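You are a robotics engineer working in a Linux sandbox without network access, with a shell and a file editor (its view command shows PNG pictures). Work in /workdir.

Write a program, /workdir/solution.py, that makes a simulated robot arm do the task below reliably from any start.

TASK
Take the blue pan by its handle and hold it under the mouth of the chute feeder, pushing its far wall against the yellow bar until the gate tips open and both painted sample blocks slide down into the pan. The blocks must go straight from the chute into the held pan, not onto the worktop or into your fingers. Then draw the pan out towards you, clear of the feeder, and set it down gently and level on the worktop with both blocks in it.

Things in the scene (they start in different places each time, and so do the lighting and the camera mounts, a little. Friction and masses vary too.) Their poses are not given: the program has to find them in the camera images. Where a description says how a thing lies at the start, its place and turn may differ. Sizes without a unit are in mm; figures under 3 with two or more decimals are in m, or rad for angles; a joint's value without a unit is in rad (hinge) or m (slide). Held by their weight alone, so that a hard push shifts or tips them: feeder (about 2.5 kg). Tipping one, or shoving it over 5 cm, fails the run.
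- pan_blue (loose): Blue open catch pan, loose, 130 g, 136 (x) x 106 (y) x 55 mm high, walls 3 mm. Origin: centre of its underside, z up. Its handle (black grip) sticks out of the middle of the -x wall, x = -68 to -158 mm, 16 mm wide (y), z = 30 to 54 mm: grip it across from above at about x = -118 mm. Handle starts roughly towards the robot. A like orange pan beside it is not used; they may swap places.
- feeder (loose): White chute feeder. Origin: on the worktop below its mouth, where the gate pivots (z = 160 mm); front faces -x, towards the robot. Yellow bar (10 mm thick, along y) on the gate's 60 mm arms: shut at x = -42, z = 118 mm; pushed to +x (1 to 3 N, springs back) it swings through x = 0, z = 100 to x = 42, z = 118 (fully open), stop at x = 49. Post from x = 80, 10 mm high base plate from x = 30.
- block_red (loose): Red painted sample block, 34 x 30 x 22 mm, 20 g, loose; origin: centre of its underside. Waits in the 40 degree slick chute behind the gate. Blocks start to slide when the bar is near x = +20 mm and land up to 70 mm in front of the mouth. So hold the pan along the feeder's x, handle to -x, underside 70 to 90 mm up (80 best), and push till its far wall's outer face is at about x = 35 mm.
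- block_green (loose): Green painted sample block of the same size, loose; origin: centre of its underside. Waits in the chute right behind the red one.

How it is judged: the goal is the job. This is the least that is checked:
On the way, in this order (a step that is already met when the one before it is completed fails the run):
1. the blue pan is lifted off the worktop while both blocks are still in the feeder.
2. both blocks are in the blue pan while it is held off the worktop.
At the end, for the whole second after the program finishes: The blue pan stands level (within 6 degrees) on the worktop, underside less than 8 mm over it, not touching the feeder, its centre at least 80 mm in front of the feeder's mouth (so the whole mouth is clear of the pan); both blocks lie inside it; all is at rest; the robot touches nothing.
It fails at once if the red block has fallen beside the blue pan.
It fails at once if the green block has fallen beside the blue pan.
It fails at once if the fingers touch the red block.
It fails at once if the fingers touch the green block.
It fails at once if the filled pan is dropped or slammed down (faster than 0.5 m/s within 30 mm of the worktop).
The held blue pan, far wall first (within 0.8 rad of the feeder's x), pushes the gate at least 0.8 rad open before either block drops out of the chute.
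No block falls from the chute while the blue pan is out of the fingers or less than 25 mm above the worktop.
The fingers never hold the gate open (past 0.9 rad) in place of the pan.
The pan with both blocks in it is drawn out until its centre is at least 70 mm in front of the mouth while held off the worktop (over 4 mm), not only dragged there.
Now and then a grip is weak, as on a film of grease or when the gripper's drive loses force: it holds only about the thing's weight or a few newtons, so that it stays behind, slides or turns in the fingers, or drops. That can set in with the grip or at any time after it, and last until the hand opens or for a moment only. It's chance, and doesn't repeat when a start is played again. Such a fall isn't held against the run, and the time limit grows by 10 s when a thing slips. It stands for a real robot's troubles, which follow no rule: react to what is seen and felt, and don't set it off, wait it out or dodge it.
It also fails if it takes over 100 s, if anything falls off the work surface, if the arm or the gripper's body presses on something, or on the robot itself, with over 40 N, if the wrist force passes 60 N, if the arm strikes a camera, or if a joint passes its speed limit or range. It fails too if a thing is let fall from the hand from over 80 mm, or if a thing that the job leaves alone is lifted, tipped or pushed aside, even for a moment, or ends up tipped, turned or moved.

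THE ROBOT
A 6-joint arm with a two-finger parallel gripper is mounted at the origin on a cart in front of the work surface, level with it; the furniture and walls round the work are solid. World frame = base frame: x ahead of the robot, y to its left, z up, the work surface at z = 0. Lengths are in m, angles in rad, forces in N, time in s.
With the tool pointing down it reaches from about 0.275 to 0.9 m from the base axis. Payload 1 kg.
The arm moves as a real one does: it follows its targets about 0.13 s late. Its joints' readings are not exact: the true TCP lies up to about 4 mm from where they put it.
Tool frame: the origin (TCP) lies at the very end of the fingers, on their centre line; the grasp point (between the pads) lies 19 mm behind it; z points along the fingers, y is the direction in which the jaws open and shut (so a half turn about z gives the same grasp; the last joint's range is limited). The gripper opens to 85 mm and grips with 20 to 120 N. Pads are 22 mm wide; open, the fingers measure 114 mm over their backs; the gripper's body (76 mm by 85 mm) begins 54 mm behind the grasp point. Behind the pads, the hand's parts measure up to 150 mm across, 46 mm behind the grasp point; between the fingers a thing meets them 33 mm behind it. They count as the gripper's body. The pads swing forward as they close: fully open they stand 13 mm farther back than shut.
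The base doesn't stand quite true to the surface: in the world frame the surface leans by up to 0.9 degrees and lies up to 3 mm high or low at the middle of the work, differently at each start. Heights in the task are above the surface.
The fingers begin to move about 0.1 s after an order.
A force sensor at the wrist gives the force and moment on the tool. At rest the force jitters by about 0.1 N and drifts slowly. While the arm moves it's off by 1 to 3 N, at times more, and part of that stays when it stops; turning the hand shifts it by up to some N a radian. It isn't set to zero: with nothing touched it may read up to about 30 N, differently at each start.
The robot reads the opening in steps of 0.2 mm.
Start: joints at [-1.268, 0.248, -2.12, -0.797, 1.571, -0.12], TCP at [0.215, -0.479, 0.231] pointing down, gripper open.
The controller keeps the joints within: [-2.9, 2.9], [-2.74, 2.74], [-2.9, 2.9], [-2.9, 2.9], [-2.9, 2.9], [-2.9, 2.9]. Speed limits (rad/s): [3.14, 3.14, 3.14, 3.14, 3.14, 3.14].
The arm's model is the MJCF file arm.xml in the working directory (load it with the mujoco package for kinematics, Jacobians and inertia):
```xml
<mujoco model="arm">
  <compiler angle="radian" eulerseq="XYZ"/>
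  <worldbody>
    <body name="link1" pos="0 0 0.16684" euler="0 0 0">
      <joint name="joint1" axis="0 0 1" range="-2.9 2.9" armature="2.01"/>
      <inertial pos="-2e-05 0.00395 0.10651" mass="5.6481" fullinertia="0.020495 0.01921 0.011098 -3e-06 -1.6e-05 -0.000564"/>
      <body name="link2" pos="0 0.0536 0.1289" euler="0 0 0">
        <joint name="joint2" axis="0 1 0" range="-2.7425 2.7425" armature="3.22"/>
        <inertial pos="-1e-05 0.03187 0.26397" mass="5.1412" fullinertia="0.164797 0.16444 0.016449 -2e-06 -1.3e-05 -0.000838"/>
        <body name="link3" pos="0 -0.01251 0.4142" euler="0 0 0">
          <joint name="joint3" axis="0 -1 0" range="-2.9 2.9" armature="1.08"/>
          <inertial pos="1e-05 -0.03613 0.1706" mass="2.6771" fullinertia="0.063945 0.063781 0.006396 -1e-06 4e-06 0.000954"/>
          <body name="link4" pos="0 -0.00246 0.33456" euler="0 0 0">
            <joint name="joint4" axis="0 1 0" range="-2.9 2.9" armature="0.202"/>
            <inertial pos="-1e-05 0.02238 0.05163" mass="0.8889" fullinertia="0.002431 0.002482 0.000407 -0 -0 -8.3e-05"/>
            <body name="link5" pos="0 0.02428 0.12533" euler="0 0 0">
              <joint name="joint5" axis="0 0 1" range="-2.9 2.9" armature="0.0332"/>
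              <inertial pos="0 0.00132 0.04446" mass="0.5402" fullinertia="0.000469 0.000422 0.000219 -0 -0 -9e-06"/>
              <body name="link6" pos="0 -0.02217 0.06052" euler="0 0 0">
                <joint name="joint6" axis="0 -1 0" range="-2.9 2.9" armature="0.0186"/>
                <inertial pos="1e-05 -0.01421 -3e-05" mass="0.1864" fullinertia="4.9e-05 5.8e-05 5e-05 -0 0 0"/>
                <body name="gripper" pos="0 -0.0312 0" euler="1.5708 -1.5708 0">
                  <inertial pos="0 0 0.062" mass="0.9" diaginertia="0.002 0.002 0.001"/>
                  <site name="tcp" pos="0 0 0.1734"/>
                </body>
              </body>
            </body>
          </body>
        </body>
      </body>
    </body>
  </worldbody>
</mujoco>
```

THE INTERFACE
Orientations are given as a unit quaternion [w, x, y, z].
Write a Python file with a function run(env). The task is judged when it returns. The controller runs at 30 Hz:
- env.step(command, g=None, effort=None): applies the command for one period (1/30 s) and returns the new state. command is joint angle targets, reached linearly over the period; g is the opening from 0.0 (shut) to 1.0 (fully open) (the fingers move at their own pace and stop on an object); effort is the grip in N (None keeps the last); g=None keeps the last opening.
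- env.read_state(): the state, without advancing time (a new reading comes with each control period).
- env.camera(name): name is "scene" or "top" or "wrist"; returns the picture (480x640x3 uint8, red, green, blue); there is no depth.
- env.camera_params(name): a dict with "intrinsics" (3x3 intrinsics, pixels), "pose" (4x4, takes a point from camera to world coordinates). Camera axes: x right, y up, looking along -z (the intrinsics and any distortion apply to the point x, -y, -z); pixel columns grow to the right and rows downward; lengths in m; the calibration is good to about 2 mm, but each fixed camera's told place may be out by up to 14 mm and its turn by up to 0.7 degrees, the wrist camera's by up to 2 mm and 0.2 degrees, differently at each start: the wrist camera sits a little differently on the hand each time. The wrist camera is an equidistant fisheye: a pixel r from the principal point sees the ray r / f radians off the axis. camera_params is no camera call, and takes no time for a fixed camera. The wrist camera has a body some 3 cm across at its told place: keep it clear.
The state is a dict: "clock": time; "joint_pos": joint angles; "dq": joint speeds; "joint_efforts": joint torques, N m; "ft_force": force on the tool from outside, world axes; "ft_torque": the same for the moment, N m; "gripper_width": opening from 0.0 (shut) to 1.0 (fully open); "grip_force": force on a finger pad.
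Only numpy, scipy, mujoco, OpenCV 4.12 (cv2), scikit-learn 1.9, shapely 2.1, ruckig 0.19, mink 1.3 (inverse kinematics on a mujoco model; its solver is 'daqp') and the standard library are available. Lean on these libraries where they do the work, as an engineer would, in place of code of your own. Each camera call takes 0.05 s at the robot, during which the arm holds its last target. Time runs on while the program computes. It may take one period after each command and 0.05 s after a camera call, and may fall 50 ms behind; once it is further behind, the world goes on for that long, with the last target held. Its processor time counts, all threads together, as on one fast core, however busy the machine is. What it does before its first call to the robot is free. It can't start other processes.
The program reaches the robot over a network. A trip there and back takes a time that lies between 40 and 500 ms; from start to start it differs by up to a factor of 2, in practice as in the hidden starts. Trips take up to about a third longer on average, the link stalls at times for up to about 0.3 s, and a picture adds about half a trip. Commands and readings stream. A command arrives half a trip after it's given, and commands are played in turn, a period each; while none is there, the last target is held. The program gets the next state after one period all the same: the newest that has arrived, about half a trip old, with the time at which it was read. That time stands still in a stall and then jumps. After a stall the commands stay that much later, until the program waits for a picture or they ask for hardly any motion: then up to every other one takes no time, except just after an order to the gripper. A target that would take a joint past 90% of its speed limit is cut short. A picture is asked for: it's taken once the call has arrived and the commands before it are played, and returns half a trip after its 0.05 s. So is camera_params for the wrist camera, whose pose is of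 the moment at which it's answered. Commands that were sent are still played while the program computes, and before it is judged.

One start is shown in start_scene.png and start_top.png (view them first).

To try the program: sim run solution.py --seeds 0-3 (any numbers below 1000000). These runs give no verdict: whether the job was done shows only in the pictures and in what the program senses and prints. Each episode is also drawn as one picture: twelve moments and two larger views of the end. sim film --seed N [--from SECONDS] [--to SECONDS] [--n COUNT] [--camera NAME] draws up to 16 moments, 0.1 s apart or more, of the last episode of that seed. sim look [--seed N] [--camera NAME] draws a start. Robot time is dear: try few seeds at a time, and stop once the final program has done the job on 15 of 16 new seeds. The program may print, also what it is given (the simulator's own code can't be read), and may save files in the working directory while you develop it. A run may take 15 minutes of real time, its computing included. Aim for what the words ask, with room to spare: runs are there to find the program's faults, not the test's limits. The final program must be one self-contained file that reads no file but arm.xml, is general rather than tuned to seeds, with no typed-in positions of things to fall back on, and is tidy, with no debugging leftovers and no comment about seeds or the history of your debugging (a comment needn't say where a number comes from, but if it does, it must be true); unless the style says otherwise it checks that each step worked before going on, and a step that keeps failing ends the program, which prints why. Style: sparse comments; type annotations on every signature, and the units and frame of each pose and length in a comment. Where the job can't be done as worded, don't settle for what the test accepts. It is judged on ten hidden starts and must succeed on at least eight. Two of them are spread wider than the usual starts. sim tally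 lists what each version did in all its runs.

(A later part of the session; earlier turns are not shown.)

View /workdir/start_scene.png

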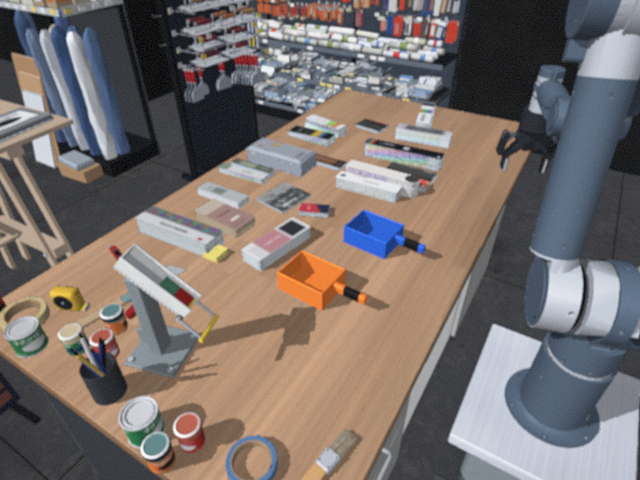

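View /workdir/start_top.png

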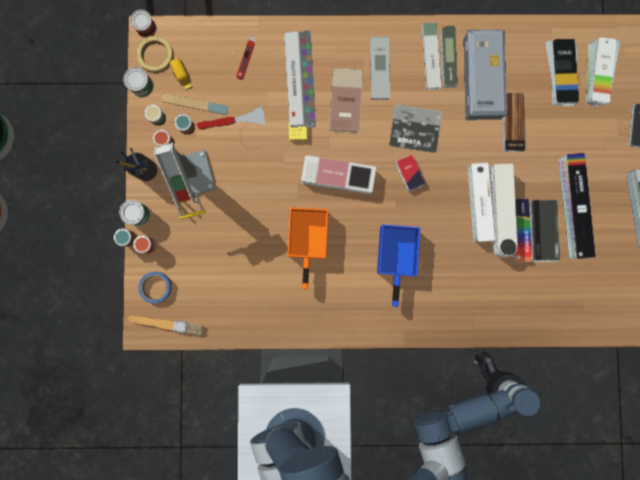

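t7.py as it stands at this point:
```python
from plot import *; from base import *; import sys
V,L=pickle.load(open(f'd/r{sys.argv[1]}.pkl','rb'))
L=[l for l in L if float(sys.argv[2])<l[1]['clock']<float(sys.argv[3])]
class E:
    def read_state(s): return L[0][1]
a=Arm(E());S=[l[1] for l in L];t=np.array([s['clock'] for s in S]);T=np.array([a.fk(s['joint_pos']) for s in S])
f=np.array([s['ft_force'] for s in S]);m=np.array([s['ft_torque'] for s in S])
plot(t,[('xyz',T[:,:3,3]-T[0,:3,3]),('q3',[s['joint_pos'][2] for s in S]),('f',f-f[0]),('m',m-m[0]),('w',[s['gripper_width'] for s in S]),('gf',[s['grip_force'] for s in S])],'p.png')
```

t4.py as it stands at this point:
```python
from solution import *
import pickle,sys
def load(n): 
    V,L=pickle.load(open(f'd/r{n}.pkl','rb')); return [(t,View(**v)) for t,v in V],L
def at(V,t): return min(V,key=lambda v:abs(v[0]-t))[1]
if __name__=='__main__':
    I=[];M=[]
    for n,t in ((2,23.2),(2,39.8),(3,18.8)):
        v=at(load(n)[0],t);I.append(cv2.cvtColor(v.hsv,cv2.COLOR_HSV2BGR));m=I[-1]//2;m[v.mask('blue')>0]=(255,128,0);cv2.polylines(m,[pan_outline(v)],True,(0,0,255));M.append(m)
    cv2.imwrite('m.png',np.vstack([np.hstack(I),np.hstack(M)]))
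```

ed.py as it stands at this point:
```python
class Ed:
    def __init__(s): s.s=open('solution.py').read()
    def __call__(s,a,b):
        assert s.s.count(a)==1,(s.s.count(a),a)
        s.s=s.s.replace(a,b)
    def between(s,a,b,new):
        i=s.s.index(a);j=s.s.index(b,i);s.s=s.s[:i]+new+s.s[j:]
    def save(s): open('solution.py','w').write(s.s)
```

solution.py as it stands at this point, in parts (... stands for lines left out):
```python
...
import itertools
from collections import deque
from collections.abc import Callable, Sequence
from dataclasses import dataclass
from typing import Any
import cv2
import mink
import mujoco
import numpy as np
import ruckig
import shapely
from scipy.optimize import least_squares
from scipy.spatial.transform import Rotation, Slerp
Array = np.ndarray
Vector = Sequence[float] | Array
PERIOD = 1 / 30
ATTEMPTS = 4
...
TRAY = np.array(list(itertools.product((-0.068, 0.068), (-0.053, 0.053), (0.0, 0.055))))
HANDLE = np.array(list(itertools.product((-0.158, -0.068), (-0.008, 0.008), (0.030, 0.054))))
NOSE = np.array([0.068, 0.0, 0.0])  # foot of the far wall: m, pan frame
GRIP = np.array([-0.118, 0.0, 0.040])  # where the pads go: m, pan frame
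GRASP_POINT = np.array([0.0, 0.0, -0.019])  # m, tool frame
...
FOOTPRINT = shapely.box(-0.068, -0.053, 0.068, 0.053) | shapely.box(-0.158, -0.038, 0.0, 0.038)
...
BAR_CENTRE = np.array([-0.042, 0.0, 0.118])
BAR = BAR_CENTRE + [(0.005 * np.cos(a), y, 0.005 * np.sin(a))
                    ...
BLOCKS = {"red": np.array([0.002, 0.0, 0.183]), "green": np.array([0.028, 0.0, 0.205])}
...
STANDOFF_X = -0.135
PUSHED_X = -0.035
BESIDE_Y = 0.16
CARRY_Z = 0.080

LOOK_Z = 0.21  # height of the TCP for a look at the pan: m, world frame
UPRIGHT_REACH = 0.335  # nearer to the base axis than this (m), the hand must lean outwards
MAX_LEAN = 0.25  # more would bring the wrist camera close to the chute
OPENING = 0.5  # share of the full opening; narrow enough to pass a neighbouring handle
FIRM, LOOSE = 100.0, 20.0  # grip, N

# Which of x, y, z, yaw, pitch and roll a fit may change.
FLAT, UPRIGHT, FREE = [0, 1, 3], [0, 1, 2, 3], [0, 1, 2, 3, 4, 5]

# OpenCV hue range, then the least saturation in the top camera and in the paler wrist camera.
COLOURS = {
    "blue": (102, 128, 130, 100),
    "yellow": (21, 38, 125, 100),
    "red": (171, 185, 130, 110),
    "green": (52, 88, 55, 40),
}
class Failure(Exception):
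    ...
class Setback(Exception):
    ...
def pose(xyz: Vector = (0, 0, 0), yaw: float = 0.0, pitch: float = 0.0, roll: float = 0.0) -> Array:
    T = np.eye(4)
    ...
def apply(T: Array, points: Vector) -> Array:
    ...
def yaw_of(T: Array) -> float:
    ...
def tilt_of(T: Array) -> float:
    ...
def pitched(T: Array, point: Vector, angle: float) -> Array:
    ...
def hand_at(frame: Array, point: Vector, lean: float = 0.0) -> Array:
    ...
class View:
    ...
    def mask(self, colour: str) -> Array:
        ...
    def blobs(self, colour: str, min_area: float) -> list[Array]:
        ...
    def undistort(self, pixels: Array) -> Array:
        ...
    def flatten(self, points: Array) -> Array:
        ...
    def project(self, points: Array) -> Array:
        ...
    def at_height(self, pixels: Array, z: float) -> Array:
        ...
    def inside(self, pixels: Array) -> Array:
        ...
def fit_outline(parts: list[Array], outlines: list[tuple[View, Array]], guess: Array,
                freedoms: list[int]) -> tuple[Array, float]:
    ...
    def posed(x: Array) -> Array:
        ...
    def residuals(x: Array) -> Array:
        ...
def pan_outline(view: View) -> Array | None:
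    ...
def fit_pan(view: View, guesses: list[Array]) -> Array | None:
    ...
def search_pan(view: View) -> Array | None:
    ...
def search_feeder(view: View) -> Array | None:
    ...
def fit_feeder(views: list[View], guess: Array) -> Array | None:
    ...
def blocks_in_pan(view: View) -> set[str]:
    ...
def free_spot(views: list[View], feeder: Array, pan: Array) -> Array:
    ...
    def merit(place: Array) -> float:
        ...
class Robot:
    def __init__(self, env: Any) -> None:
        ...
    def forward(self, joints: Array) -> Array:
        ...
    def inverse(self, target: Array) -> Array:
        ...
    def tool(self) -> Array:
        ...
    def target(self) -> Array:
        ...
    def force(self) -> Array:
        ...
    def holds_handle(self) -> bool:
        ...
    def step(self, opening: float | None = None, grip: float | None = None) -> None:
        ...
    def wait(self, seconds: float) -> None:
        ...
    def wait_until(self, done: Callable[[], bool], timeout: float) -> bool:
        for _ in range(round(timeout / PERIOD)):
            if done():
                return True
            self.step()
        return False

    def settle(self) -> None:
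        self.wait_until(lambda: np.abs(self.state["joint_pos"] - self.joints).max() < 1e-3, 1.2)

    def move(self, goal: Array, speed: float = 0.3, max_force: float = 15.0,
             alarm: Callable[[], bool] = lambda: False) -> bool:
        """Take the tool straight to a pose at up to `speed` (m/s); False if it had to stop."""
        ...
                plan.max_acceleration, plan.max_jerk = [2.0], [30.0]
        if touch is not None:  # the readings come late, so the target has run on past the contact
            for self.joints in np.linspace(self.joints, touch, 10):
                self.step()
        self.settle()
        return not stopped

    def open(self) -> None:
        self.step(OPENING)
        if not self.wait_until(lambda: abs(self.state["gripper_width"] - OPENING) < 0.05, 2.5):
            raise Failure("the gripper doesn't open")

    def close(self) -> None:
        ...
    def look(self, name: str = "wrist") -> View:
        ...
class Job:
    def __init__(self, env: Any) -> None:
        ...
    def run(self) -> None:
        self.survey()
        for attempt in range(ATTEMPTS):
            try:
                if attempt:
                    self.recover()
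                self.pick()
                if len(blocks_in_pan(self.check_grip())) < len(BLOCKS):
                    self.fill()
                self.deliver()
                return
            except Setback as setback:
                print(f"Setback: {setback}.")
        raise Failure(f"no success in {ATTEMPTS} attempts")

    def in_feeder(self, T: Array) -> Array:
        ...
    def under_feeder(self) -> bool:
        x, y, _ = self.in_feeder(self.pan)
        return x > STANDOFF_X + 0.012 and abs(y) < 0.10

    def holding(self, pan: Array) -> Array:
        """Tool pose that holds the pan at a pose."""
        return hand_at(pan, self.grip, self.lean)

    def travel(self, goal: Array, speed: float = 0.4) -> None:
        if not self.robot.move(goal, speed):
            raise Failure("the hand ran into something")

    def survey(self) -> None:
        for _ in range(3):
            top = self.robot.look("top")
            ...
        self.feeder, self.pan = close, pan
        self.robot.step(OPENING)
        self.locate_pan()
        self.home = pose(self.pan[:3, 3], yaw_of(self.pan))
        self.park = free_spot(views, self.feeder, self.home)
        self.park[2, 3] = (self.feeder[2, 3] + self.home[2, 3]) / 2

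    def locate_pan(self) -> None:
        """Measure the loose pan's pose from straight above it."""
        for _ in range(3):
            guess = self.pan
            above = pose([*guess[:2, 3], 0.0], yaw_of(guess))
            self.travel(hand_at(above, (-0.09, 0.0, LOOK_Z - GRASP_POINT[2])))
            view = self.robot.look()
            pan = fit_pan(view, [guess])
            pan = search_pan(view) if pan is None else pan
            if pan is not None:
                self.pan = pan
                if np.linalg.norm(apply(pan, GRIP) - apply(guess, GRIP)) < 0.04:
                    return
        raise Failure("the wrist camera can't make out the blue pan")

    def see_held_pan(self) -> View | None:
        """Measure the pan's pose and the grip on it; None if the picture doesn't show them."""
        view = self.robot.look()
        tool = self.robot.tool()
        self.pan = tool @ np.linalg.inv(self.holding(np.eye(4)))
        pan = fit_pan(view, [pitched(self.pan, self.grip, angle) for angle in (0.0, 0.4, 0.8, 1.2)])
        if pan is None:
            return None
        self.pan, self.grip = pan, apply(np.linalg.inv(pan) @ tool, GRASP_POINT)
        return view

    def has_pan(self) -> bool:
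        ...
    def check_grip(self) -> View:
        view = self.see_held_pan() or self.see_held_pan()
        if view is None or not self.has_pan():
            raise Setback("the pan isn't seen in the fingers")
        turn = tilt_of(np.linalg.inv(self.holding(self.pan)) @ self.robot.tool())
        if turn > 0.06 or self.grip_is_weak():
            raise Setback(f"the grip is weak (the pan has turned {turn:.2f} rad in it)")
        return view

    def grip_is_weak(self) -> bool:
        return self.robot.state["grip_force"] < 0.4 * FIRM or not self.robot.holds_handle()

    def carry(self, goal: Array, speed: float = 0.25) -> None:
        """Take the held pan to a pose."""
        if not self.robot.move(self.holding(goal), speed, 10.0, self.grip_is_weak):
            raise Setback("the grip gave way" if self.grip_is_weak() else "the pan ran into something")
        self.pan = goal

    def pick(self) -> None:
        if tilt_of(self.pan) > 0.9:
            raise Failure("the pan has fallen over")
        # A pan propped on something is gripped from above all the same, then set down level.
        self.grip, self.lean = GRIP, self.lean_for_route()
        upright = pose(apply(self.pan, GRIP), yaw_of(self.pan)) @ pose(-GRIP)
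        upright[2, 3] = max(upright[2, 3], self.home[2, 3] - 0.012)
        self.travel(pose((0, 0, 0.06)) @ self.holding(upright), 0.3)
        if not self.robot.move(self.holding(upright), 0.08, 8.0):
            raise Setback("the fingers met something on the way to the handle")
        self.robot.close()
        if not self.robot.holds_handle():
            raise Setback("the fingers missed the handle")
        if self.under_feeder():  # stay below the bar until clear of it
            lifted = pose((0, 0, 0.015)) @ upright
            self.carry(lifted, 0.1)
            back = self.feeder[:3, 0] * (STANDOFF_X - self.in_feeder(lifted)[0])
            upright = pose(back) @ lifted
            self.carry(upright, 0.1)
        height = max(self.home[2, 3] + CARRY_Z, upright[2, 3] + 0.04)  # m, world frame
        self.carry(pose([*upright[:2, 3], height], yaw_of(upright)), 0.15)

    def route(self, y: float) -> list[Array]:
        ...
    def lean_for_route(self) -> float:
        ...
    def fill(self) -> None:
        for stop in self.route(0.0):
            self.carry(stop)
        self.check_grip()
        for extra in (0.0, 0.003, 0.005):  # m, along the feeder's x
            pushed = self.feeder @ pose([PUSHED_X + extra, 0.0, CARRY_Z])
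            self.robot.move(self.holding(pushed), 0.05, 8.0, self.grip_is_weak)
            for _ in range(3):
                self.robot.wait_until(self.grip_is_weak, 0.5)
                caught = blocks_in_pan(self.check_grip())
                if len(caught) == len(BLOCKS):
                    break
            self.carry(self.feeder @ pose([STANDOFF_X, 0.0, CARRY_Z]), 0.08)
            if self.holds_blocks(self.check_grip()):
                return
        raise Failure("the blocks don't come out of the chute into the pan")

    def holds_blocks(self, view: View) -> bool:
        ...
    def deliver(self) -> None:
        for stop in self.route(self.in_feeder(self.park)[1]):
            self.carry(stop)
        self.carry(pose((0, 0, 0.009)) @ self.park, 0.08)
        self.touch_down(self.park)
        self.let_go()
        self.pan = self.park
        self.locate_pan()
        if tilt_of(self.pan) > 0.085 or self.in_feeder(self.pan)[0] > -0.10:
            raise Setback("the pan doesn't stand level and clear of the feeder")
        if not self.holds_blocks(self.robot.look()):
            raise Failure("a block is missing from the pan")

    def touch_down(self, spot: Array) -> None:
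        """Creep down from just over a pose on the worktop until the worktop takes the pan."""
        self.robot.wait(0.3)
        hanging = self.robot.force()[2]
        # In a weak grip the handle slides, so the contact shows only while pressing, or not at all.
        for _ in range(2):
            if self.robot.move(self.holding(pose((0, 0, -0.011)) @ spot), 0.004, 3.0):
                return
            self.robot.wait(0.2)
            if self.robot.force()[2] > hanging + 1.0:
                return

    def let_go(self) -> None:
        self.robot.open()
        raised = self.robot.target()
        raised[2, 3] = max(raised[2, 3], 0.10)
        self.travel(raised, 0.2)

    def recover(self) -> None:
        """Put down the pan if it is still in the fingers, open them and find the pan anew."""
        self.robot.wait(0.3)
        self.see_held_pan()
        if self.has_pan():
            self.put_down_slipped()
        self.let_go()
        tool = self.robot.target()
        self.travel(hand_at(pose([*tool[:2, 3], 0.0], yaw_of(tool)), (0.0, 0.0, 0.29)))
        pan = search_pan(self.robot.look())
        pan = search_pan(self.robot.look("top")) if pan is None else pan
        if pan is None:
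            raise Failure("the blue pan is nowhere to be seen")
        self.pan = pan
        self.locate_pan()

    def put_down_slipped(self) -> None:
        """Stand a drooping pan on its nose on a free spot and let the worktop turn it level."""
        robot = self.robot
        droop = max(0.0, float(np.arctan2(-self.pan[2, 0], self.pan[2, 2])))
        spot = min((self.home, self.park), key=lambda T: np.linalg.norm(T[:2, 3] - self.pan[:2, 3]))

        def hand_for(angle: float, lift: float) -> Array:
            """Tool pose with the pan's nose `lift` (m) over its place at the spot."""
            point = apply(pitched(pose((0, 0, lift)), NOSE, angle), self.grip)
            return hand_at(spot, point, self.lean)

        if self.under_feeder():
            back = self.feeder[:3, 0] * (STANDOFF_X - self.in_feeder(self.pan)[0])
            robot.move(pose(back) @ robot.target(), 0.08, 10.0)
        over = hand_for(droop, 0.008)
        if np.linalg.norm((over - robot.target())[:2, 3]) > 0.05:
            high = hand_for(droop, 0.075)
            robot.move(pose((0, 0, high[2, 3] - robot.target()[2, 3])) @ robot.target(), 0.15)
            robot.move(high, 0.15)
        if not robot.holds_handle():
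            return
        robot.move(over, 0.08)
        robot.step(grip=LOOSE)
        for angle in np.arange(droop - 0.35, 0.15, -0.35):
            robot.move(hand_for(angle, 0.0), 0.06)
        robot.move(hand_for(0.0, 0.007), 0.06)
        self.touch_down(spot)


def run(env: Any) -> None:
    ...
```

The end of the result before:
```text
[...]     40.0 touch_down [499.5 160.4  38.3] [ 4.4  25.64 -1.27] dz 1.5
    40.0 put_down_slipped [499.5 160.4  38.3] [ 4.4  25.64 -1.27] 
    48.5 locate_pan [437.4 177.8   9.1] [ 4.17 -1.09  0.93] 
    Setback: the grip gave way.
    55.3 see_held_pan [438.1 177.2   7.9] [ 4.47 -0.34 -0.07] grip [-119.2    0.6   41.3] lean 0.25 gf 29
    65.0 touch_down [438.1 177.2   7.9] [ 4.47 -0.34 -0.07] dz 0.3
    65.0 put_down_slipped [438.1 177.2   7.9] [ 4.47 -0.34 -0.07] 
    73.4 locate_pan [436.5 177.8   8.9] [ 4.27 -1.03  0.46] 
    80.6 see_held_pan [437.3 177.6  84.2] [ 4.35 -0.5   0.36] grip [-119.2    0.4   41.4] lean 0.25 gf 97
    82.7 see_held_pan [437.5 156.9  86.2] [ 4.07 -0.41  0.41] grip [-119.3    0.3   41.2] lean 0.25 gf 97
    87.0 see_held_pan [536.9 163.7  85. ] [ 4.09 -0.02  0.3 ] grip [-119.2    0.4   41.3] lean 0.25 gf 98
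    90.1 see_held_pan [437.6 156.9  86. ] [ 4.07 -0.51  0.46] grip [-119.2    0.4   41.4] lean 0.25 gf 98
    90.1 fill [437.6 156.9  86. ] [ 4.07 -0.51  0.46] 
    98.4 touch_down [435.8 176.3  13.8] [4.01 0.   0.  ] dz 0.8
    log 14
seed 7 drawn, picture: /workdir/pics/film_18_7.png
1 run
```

```bash
cd /workdir; python t7.py 14 40 75; python - <<'E'
from t4 import *
V,_=load(13)
I=[cv2.cvtColor(at(V,t).hsv,cv2.COLOR_HSV2BGR) for t in (25.4,48,55.1,57.7,58.2,69.3)]
cv2.imwrite('m.png',np.vstack([np.hstack(I[:3]),np.hstack(I[3:])]))
for t,v in V[4:]: print(round(t,1),v.fisheye,blocks_in_pan(v))
E
```

View /workdir/m.png

View /workdir/p.png

```text
16.2 True set()
21.6 True set()
25.4 True {'red', 'green'}
26.3 True {'red', 'green'}
39.9 True {'red', 'green'}
41.9 True {'red', 'green'}
48.0 True {'red'}
49.3 True {'red'}
53.0 True {'red'}
54.0 True {'red'}
55.1 True {'red'}
57.7 True {'red'}
58.2 False {'red', 'green'}
68.7 True {'red', 'green'}
69.2 True {'red', 'green'}
```

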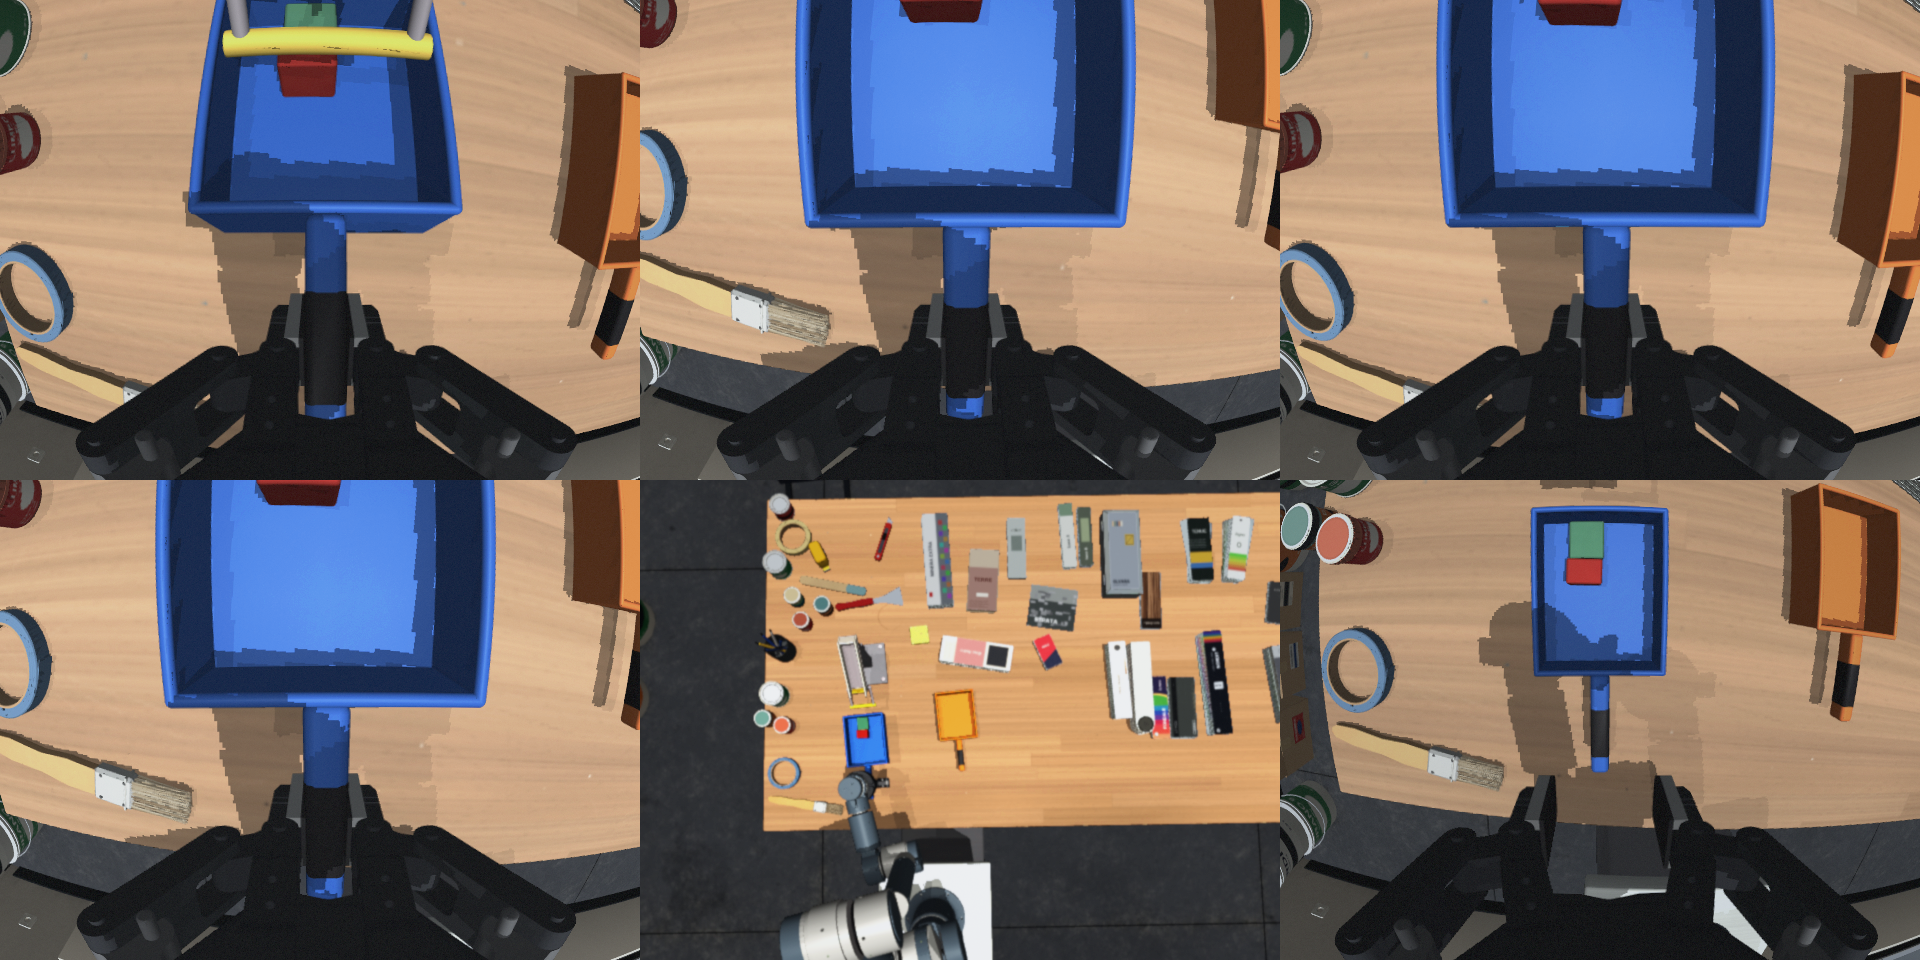

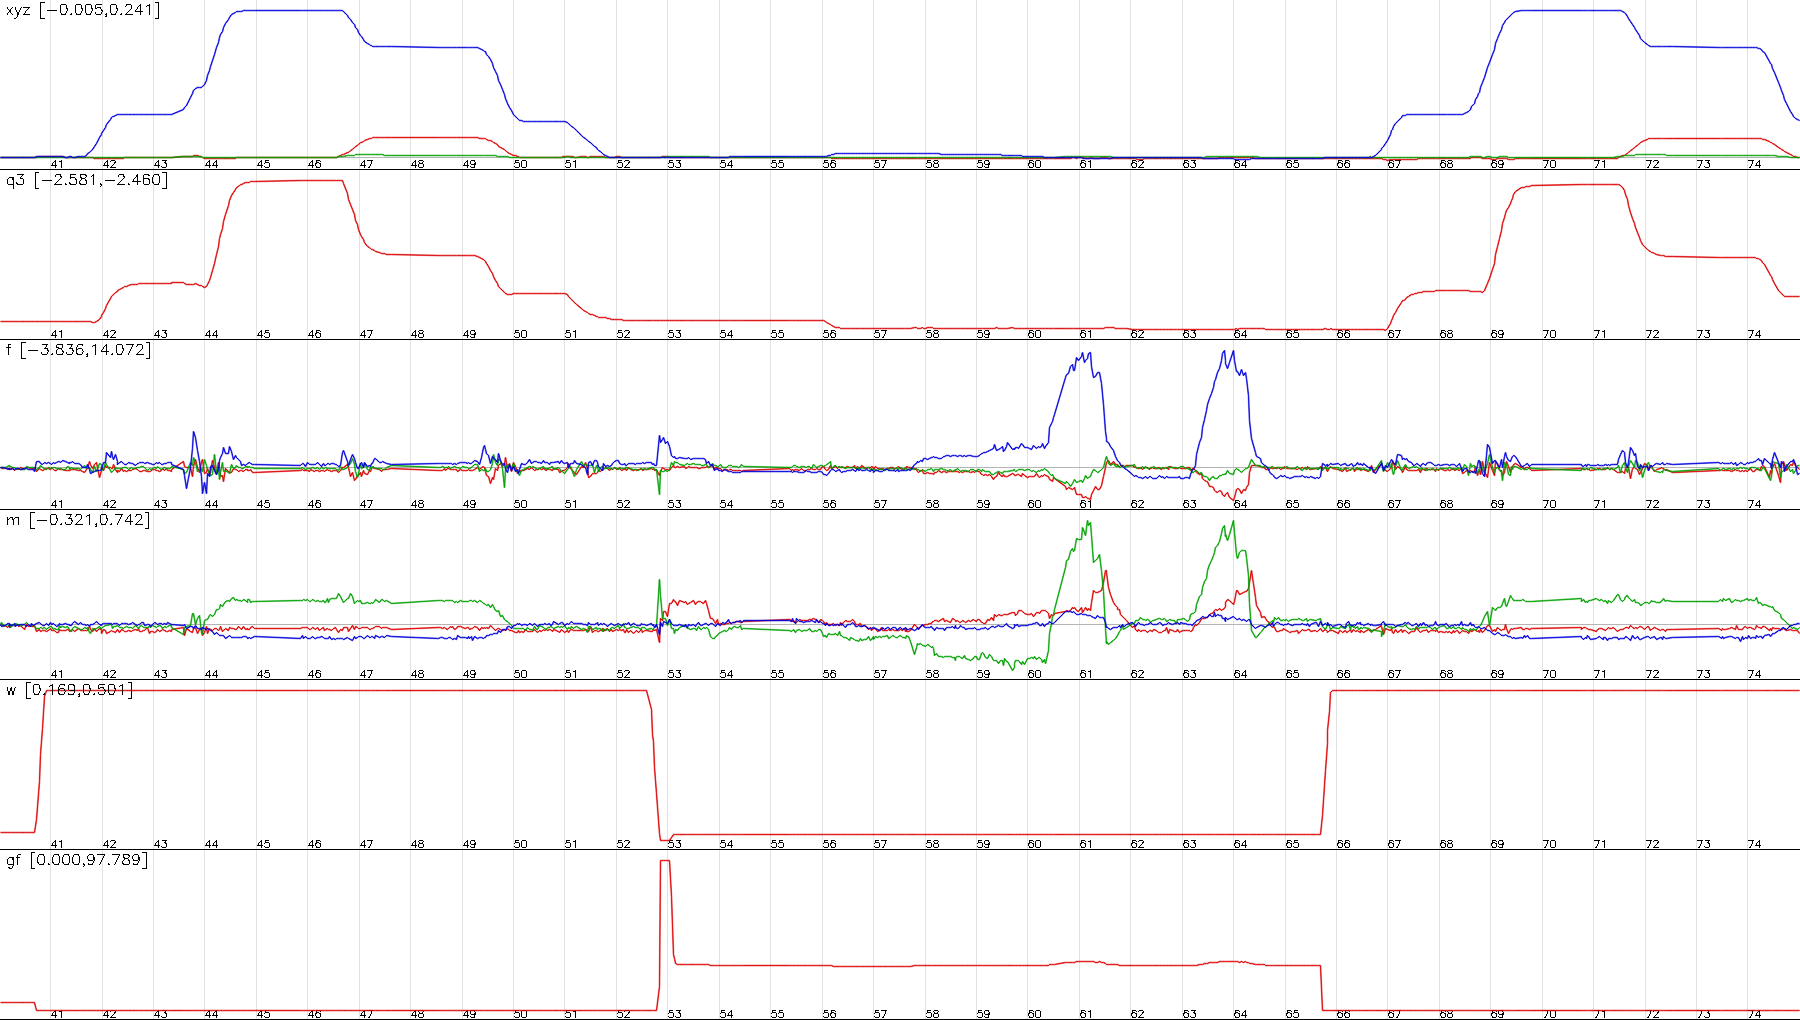

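```bash
cd /workdir; python - <<'E'
from ed import Ed
r=Ed()
r.between("    def settle(self)","    def open(self)",'''    def arrived(self) -> bool:
        return bool(np.abs(self.state["joint_pos"] - self.joints).max() < 1.5e-3)

    def move(self, goal: Array, speed: float, max_force: float = 15.0,
             alarm: Callable[[], bool] = lambda: False, settle: bool = True) -> bool:
        """Take the tool straight to a pose at up to `speed` (m/s); False if it had to stop."""
        start = self.target()
        turns = Rotation.from_matrix([start[:3, :3], goal[:3, :3]])
        between = Slerp([0, 1], turns)
        length = max(np.linalg.norm(goal[:3, 3] - start[:3, 3]),
                     0.25 * (turns[0].inv() * turns[1]).magnitude(), 1e-6)
        profile = ruckig.Ruckig(1, PERIOD)
        plan, now = ruckig.InputParameter(1), ruckig.OutputParameter(1)
        plan.current_position, plan.target_position = [0.0], [length]
        plan.max_velocity, plan.max_acceleration, plan.max_jerk = [speed], [0.7], [4.0]
        rest, touch, stopped = self.force(), None, False

        def must_stop() -> bool:
            nonlocal touch, stopped
            if touch is None and np.linalg.norm(self.force() - rest) > max_force:
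                touch = np.array(self.state["joint_pos"])
            stopped = stopped or touch is not None or alarm()
            return stopped

        result = ruckig.Result.Working
        while result == ruckig.Result.Working:
            result = profile.update(plan, now)
            now.pass_to_input(plan)
            share = float(np.clip(now.new_position[0] / length, 0, 1))
            T = pose(start[:3, 3] + share * (goal[:3, 3] - start[:3, 3]))
            T[:3, :3] = between(share).as_matrix()
            self.joints = self.inverse(T)
            self.step()
            if must_stop():
                plan.control_interface = ruckig.ControlInterface.Velocity
                plan.max_acceleration, plan.max_jerk = [2.0], [30.0]
        if settle:
            self.wait_until(lambda: must_stop() or self.arrived(), 1.2)
        if touch is not None:  # the readings come late, so the target has run on past the contact
            steps = max(8, int(np.abs(touch - self.joints).max() / (0.5 * PERIOD)))
            for joints in np.linspace(self.joints, touch, steps):
                self.joints = joints
                self.step()
            self.wait(0.5)
        if stopped:
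            self.wait_until(self.arrived, 1.2)
        return not stopped

''')
r('''    def travel(self, goal: Array, speed: float = 0.4) -> None:
        if not self.robot.move(goal, speed):''','''    def travel(self, goal: Array, speed: float = 0.4, settle: bool = True) -> None:
        if not self.robot.move(goal, speed, settle=settle):''')
r('''speed: float = 0.25) -> None:''','''speed: float = 0.25, settle: bool = True) -> None:''')
r("speed, 10.0, self.grip_is_weak)","speed, 10.0, self.grip_is_weak, settle)")
r('''                if len(blocks_in_pan(self.check_grip())) < len(BLOCKS):
                    self.fill()''','''                view = self.check_grip()
                if not (attempt and self.holds_blocks(view)):
                    self.fill()''')
r("def locate_pan(self) -> None:","def locate_pan(self) -> View:")
r('''< 0.04:
                    return
''','''< 0.04:
                    return view
''')
r('''        self.travel(pose((0, 0, 0.06)) @ self.holding(upright), 0.3)
        if not self.robot.move(self.holding(upright), 0.08, 8.0):''','''        grasp = self.holding(upright)
        if np.linalg.norm((grasp - self.robot.target())[:3, 3]) > NEAR:
            self.travel(pose((0, 0, 0.06)) @ grasp, 0.3, settle=False)
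        if not self.robot.move(grasp, 0.08, 8.0):''')
r("self.carry(lifted, 0.1)","self.carry(lifted, 0.1, settle=False)")
r('''        for stop in self.route(0.0):
            self.carry(stop)
''','''        for stop in self.route(0.0):
            self.carry(stop, settle=False)
        self.robot.wait_until(self.robot.arrived, 1.2)
''')
r('''[1]):
            self.carry(stop)
''','''[1]):
            self.carry(stop, settle=False)
''')
r('''        self.let_go()
        self.pan = self.park
        self.locate_pan()
''','''        self.robot.open()
        self.rise()
        self.pan = self.park
        view = self.locate_pan()
''')
r("if not self.holds_blocks(self.robot.look()):","if not self.holds_blocks(view):")
r('''            self.robot.wait(0.2)
            if self.robot.force()''','''            if self.robot.force()''')
r.between("    def let_go","    def put_down_slipped",'''    def rise(self) -> None:
        raised = self.robot.target()
        raised[2, 3] = max(raised[2, 3], 0.10)  # m, world frame: over the pan's rim
        self.travel(raised, 0.2, settle=False)

    def recover(self) -> None:
        """Put down the pan if it is still in the fingers, open them and find the pan anew."""
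        self.see_held_pan()
        held = self.has_pan()
        standing = tilt_of(self.pan) < 0.05 and self.pan[2, 3] < self.park[2, 3] + 0.008
        if held and not standing:
            self.put_down_slipped()
        self.robot.open()
        if held and self.see_held_pan() and np.linalg.norm(self.grip - GRIP) < NEAR:
            return
        self.rise()
        tool = self.robot.target()
        self.travel(hand_at(pose([*tool[:2, 3], 0.0], yaw_of(tool)), (0.0, 0.0, 0.29)))
        pan = search_pan(self.robot.look())
        pan = search_pan(self.robot.look("top")) if pan is None else pan
        if pan is None:
            raise Failure("the blue pan is nowhere to be seen")
        self.pan = pan
        self.locate_pan()

''')
r("robot.move(over, 0.08)","robot.move(over, 0.08, settle=False)")
r("robot.move(hand_for(angle, 0.0), 0.06)","robot.move(hand_for(angle, 0.0), 0.06, settle=False)")
r("@ robot.target(), 0.08, 10.0)","@ robot.target(), 0.08, 10.0, settle=False)")
r("OPENING = 0.5","NEAR = 0.015  # from within this (m) the open fingers go straight to the grip\nOPENING = 0.5")
r.save()
E
sed -n '/^class Job/,$p' solution.py
```

```text
class Job:
    def __init__(self, env: Any) -> None:
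        self.robot = Robot(env)
        self.feeder = self.pan = self.home = self.park = np.eye(4)  # poses, set by the survey
        self.grip = GRIP  # where the pads are on the handle: m, pan frame
        self.lean = 0.0  # of the hand on the handle

    def run(self) -> None:
        self.survey()
        for attempt in range(ATTEMPTS):
            try:
                if attempt:
                    self.recover()
                self.pick()
                view = self.check_grip()
                if not (attempt and self.holds_blocks(view)):
                    self.fill()
                self.deliver()
                return
            except Setback as setback:
                print(f"Setback: {setback}.")
        raise Failure(f"no success in {ATTEMPTS} attempts")

    def in_feeder(self, T: Array) -> Array:
        """A pose's origin: m, feeder frame."""
        return apply(np.linalg.inv(self.feeder), T[:3, 3])

    def under_feeder(self) -> bool:
        x, y, _ = self.in_feeder(self.pan)
        return x > STANDOFF_X + 0.012 and abs(y) < 0.10

    def holding(self, pan: Array) -> Array:
        """Tool pose that holds the pan at a pose."""
        return hand_at(pan, self.grip, self.lean)

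    def travel(self, goal: Array, speed: float = 0.4, settle: bool = True) -> None:
        if not self.robot.move(goal, speed, settle=settle):
            raise Failure("the hand ran into something")

    def survey(self) -> None:
        for _ in range(3):
            top = self.robot.look("top")
            pan, feeder = search_pan(top), search_feeder(top)
            if pan is not None and feeder is not None:
                break
        else:
            raise Failure(f"the top camera shows no {'blue pan' if pan is None else 'feeder'}")
        for height in (0.27, 0.25):  # of the grasp point: m, feeder frame
            views = []
            for y in (0.07, -0.07):
                self.travel(hand_at(feeder, (-0.135, y, height), lean=-0.3))
                views.append(self.robot.look())
            close = fit_feeder(views, feeder)
            if close is not None:
                break
        else:
            raise Failure("the wrist camera shows no yellow bar")
        self.feeder, self.pan = close, pan
        self.robot.step(OPENING)
        self.locate_pan()
        self.home = pose(self.pan[:3, 3], yaw_of(self.pan))
        self.park = free_spot(views, self.feeder, self.home)
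        self.park[2, 3] = (self.feeder[2, 3] + self.home[2, 3]) / 2

    def locate_pan(self) -> View:
        """Measure the loose pan's pose from straight above it."""
        for _ in range(3):
            guess = self.pan
            above = pose([*guess[:2, 3], 0.0], yaw_of(guess))
            self.travel(hand_at(above, (-0.09, 0.0, LOOK_Z - GRASP_POINT[2])))
            view = self.robot.look()
            pan = fit_pan(view, [guess])
            pan = search_pan(view) if pan is None else pan
            if pan is not None:
                self.pan = pan
                if np.linalg.norm(apply(pan, GRIP) - apply(guess, GRIP)) < 0.04:
                    return view
        raise Failure("the wrist camera can't make out the blue pan")

    def see_held_pan(self) -> View | None:
        """Measure the pan's pose and the grip on it; None if the picture doesn't show them."""
        view = self.robot.look()
        tool = self.robot.tool()
        self.pan = tool @ np.linalg.inv(self.holding(np.eye(4)))
        pan = fit_pan(view, [pitched(self.pan, self.grip, angle) for angle in (0.0, 0.4, 0.8, 1.2)])
        if pan is None:
            return None
        self.pan, self.grip = pan, apply(np.linalg.inv(pan) @ tool, GRASP_POINT)
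        return view

    def has_pan(self) -> bool:
        return self.robot.holds_handle() and bool(np.linalg.norm(self.grip - GRIP) < 0.05)

    def check_grip(self) -> View:
        view = self.see_held_pan() or self.see_held_pan()
        if view is None or not self.has_pan():
            raise Setback("the pan isn't seen in the fingers")
        turn = tilt_of(np.linalg.inv(self.holding(self.pan)) @ self.robot.tool())
        if turn > 0.06 or self.grip_is_weak():
            raise Setback(f"the grip is weak (the pan has turned {turn:.2f} rad in it)")
        return view

    def grip_is_weak(self) -> bool:
        return self.robot.state["grip_force"] < 0.4 * FIRM or not self.robot.holds_handle()

    def carry(self, goal: Array, speed: float = 0.25, settle: bool = True) -> None:
        """Take the held pan to a pose."""
        if not self.robot.move(self.holding(goal), speed, 10.0, self.grip_is_weak, settle):
            raise Setback("the grip gave way" if self.grip_is_weak() else "the pan ran into something")
        self.pan = goal

    def pick(self) -> None:
        if tilt_of(self.pan) > 0.9:
            raise Failure("the pan has fallen over")
        # A pan propped on something is gripped from above all the same, then set down level.
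        self.grip, self.lean = GRIP, self.lean_for_route()
        upright = pose(apply(self.pan, GRIP), yaw_of(self.pan)) @ pose(-GRIP)
        upright[2, 3] = max(upright[2, 3], self.home[2, 3] - 0.012)
        grasp = self.holding(upright)
        if np.linalg.norm((grasp - self.robot.target())[:3, 3]) > NEAR:
            self.travel(pose((0, 0, 0.06)) @ grasp, 0.3, settle=False)
        if not self.robot.move(grasp, 0.08, 8.0):
            raise Setback("the fingers met something on the way to the handle")
        self.robot.close()
        if not self.robot.holds_handle():
            raise Setback("the fingers missed the handle")
        if self.under_feeder():  # stay below the bar until clear of it
            lifted = pose((0, 0, 0.015)) @ upright
            self.carry(lifted, 0.1, settle=False)
            back = self.feeder[:3, 0] * (STANDOFF_X - self.in_feeder(lifted)[0])
            upright = pose(back) @ lifted
            self.carry(upright, 0.1)
        height = max(self.home[2, 3] + CARRY_Z, upright[2, 3] + 0.04)  # m, world frame
        self.carry(pose([*upright[:2, 3], height], yaw_of(upright)), 0.15)

    def route(self, y: float) -> list[Array]:
        """Poses that take the pan round the bar to the standoff line, at y (m, feeder frame)."""
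        here = self.in_feeder(self.pan)
        stops = [np.clip(here[1], -BESIDE_Y, BESIDE_Y), y] if here[0] > STANDOFF_X + 0.012 else [y]
        return [self.feeder @ pose([STANDOFF_X, stop, CARRY_Z]) for stop in stops]

    def lean_for_route(self) -> float:
        places = [self.home, self.pan, *self.route(0.0), self.park]
        nearest = shapely.LineString([apply(T, GRIP)[:2] for T in places]).distance(shapely.Point(0, 0))
        return float(np.clip((UPRIGHT_REACH - nearest) / 0.21, 0.0, MAX_LEAN))  # 0.21 m gained per rad

    def fill(self) -> None:
        for stop in self.route(0.0):
            self.carry(stop, settle=False)
        self.robot.wait_until(self.robot.arrived, 1.2)
        self.check_grip()
        for extra in (0.0, 0.003, 0.005):  # m, along the feeder's x
            pushed = self.feeder @ pose([PUSHED_X + extra, 0.0, CARRY_Z])
            self.robot.move(self.holding(pushed), 0.05, 8.0, self.grip_is_weak)
            for _ in range(3):
                self.robot.wait_until(self.grip_is_weak, 0.5)
                caught = blocks_in_pan(self.check_grip())
                if len(caught) == len(BLOCKS):
                    break
            self.carry(self.feeder @ pose([STANDOFF_X, 0.0, CARRY_Z]), 0.08)
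            if self.holds_blocks(self.check_grip()):
                return
        raise Failure("the blocks don't come out of the chute into the pan")

    def holds_blocks(self, view: View) -> bool:
        """Whether both blocks show in the pan, which must be clear of the chute."""
        seen = blocks_in_pan(view)
        if len(seen) < len(BLOCKS):  # the wrist camera misses the pan's far end
            seen |= blocks_in_pan(self.robot.look("top"))
        return len(seen) == len(BLOCKS)

    def deliver(self) -> None:
        for stop in self.route(self.in_feeder(self.park)[1]):
            self.carry(stop, settle=False)
        self.carry(pose((0, 0, 0.009)) @ self.park, 0.08)
        self.touch_down(self.park)
        self.robot.open()
        self.rise()
        self.pan = self.park
        view = self.locate_pan()
        if tilt_of(self.pan) > 0.085 or self.in_feeder(self.pan)[0] > -0.10:
            raise Setback("the pan doesn't stand level and clear of the feeder")
        if not self.holds_blocks(view):
            raise Failure("a block is missing from the pan")

    def touch_down(self, spot: Array) -> None:
        """Creep down from just over a pose on the worktop until the worktop takes the pan."""
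        self.robot.wait(0.3)
        hanging = self.robot.force()[2]
        # In a weak grip the handle slides, so the contact shows only while pressing, or not at all.
        for _ in range(2):
            if self.robot.move(self.holding(pose((0, 0, -0.011)) @ spot), 0.004, 3.0):
                return
            if self.robot.force()[2] > hanging + 1.0:
                return

    def rise(self) -> None:
        raised = self.robot.target()
        raised[2, 3] = max(raised[2, 3], 0.10)  # m, world frame: over the pan's rim
        self.travel(raised, 0.2, settle=False)

    def recover(self) -> None:
        """Put down the pan if it is still in the fingers, open them and find the pan anew."""
        self.see_held_pan()
        held = self.has_pan()
        standing = tilt_of(self.pan) < 0.05 and self.pan[2, 3] < self.park[2, 3] + 0.008
        if held and not standing:
            self.put_down_slipped()
        self.robot.open()
        if held and self.see_held_pan() and np.linalg.norm(self.grip - GRIP) < NEAR:
            return
        self.rise()
        tool = self.robot.target()
        self.travel(hand_at(pose([*tool[:2, 3], 0.0], yaw_of(tool)), (0.0, 0.0, 0.29)))
        pan = search_pan(self.robot.look())
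        pan = search_pan(self.robot.look("top")) if pan is None else pan
        if pan is None:
            raise Failure("the blue pan is nowhere to be seen")
        self.pan = pan
        self.locate_pan()

    def put_down_slipped(self) -> None:
        """Stand a drooping pan on its nose on a free spot and let the worktop turn it level."""
        robot = self.robot
        droop = max(0.0, float(np.arctan2(-self.pan[2, 0], self.pan[2, 2])))
        spot = min((self.home, self.park), key=lambda T: np.linalg.norm(T[:2, 3] - self.pan[:2, 3]))

        def hand_for(angle: float, lift: float) -> Array:
            """Tool pose with the pan's nose `lift` (m) over its place at the spot."""
            point = apply(pitched(pose((0, 0, lift)), NOSE, angle), self.grip)
            return hand_at(spot, point, self.lean)

        if self.under_feeder():
            back = self.feeder[:3, 0] * (STANDOFF_X - self.in_feeder(self.pan)[0])
            robot.move(pose(back) @ robot.target(), 0.08, 10.0, settle=False)
        over = hand_for(droop, 0.008)
        if np.linalg.norm((over - robot.target())[:2, 3]) > 0.05:
            high = hand_for(droop, 0.075)
            robot.move(pose((0, 0, high[2, 3] - robot.target()[2, 3])) @ robot.target(), 0.15)
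            robot.move(high, 0.15)
        if not robot.holds_handle():
            return
        robot.move(over, 0.08, settle=False)
        robot.step(grip=LOOSE)
        for angle in np.arange(droop - 0.35, 0.15, -0.35):
            robot.move(hand_for(angle, 0.0), 0.06, settle=False)
        robot.move(hand_for(0.0, 0.007), 0.06)
        self.touch_down(spot)


def run(env: Any) -> None:
    try:
        Job(env).run()
    except Failure as failure:
        print(f"Stopped: {failure}.")
    else:
        print("Done: the pan stands in front of the feeder with both blocks in it.")
```

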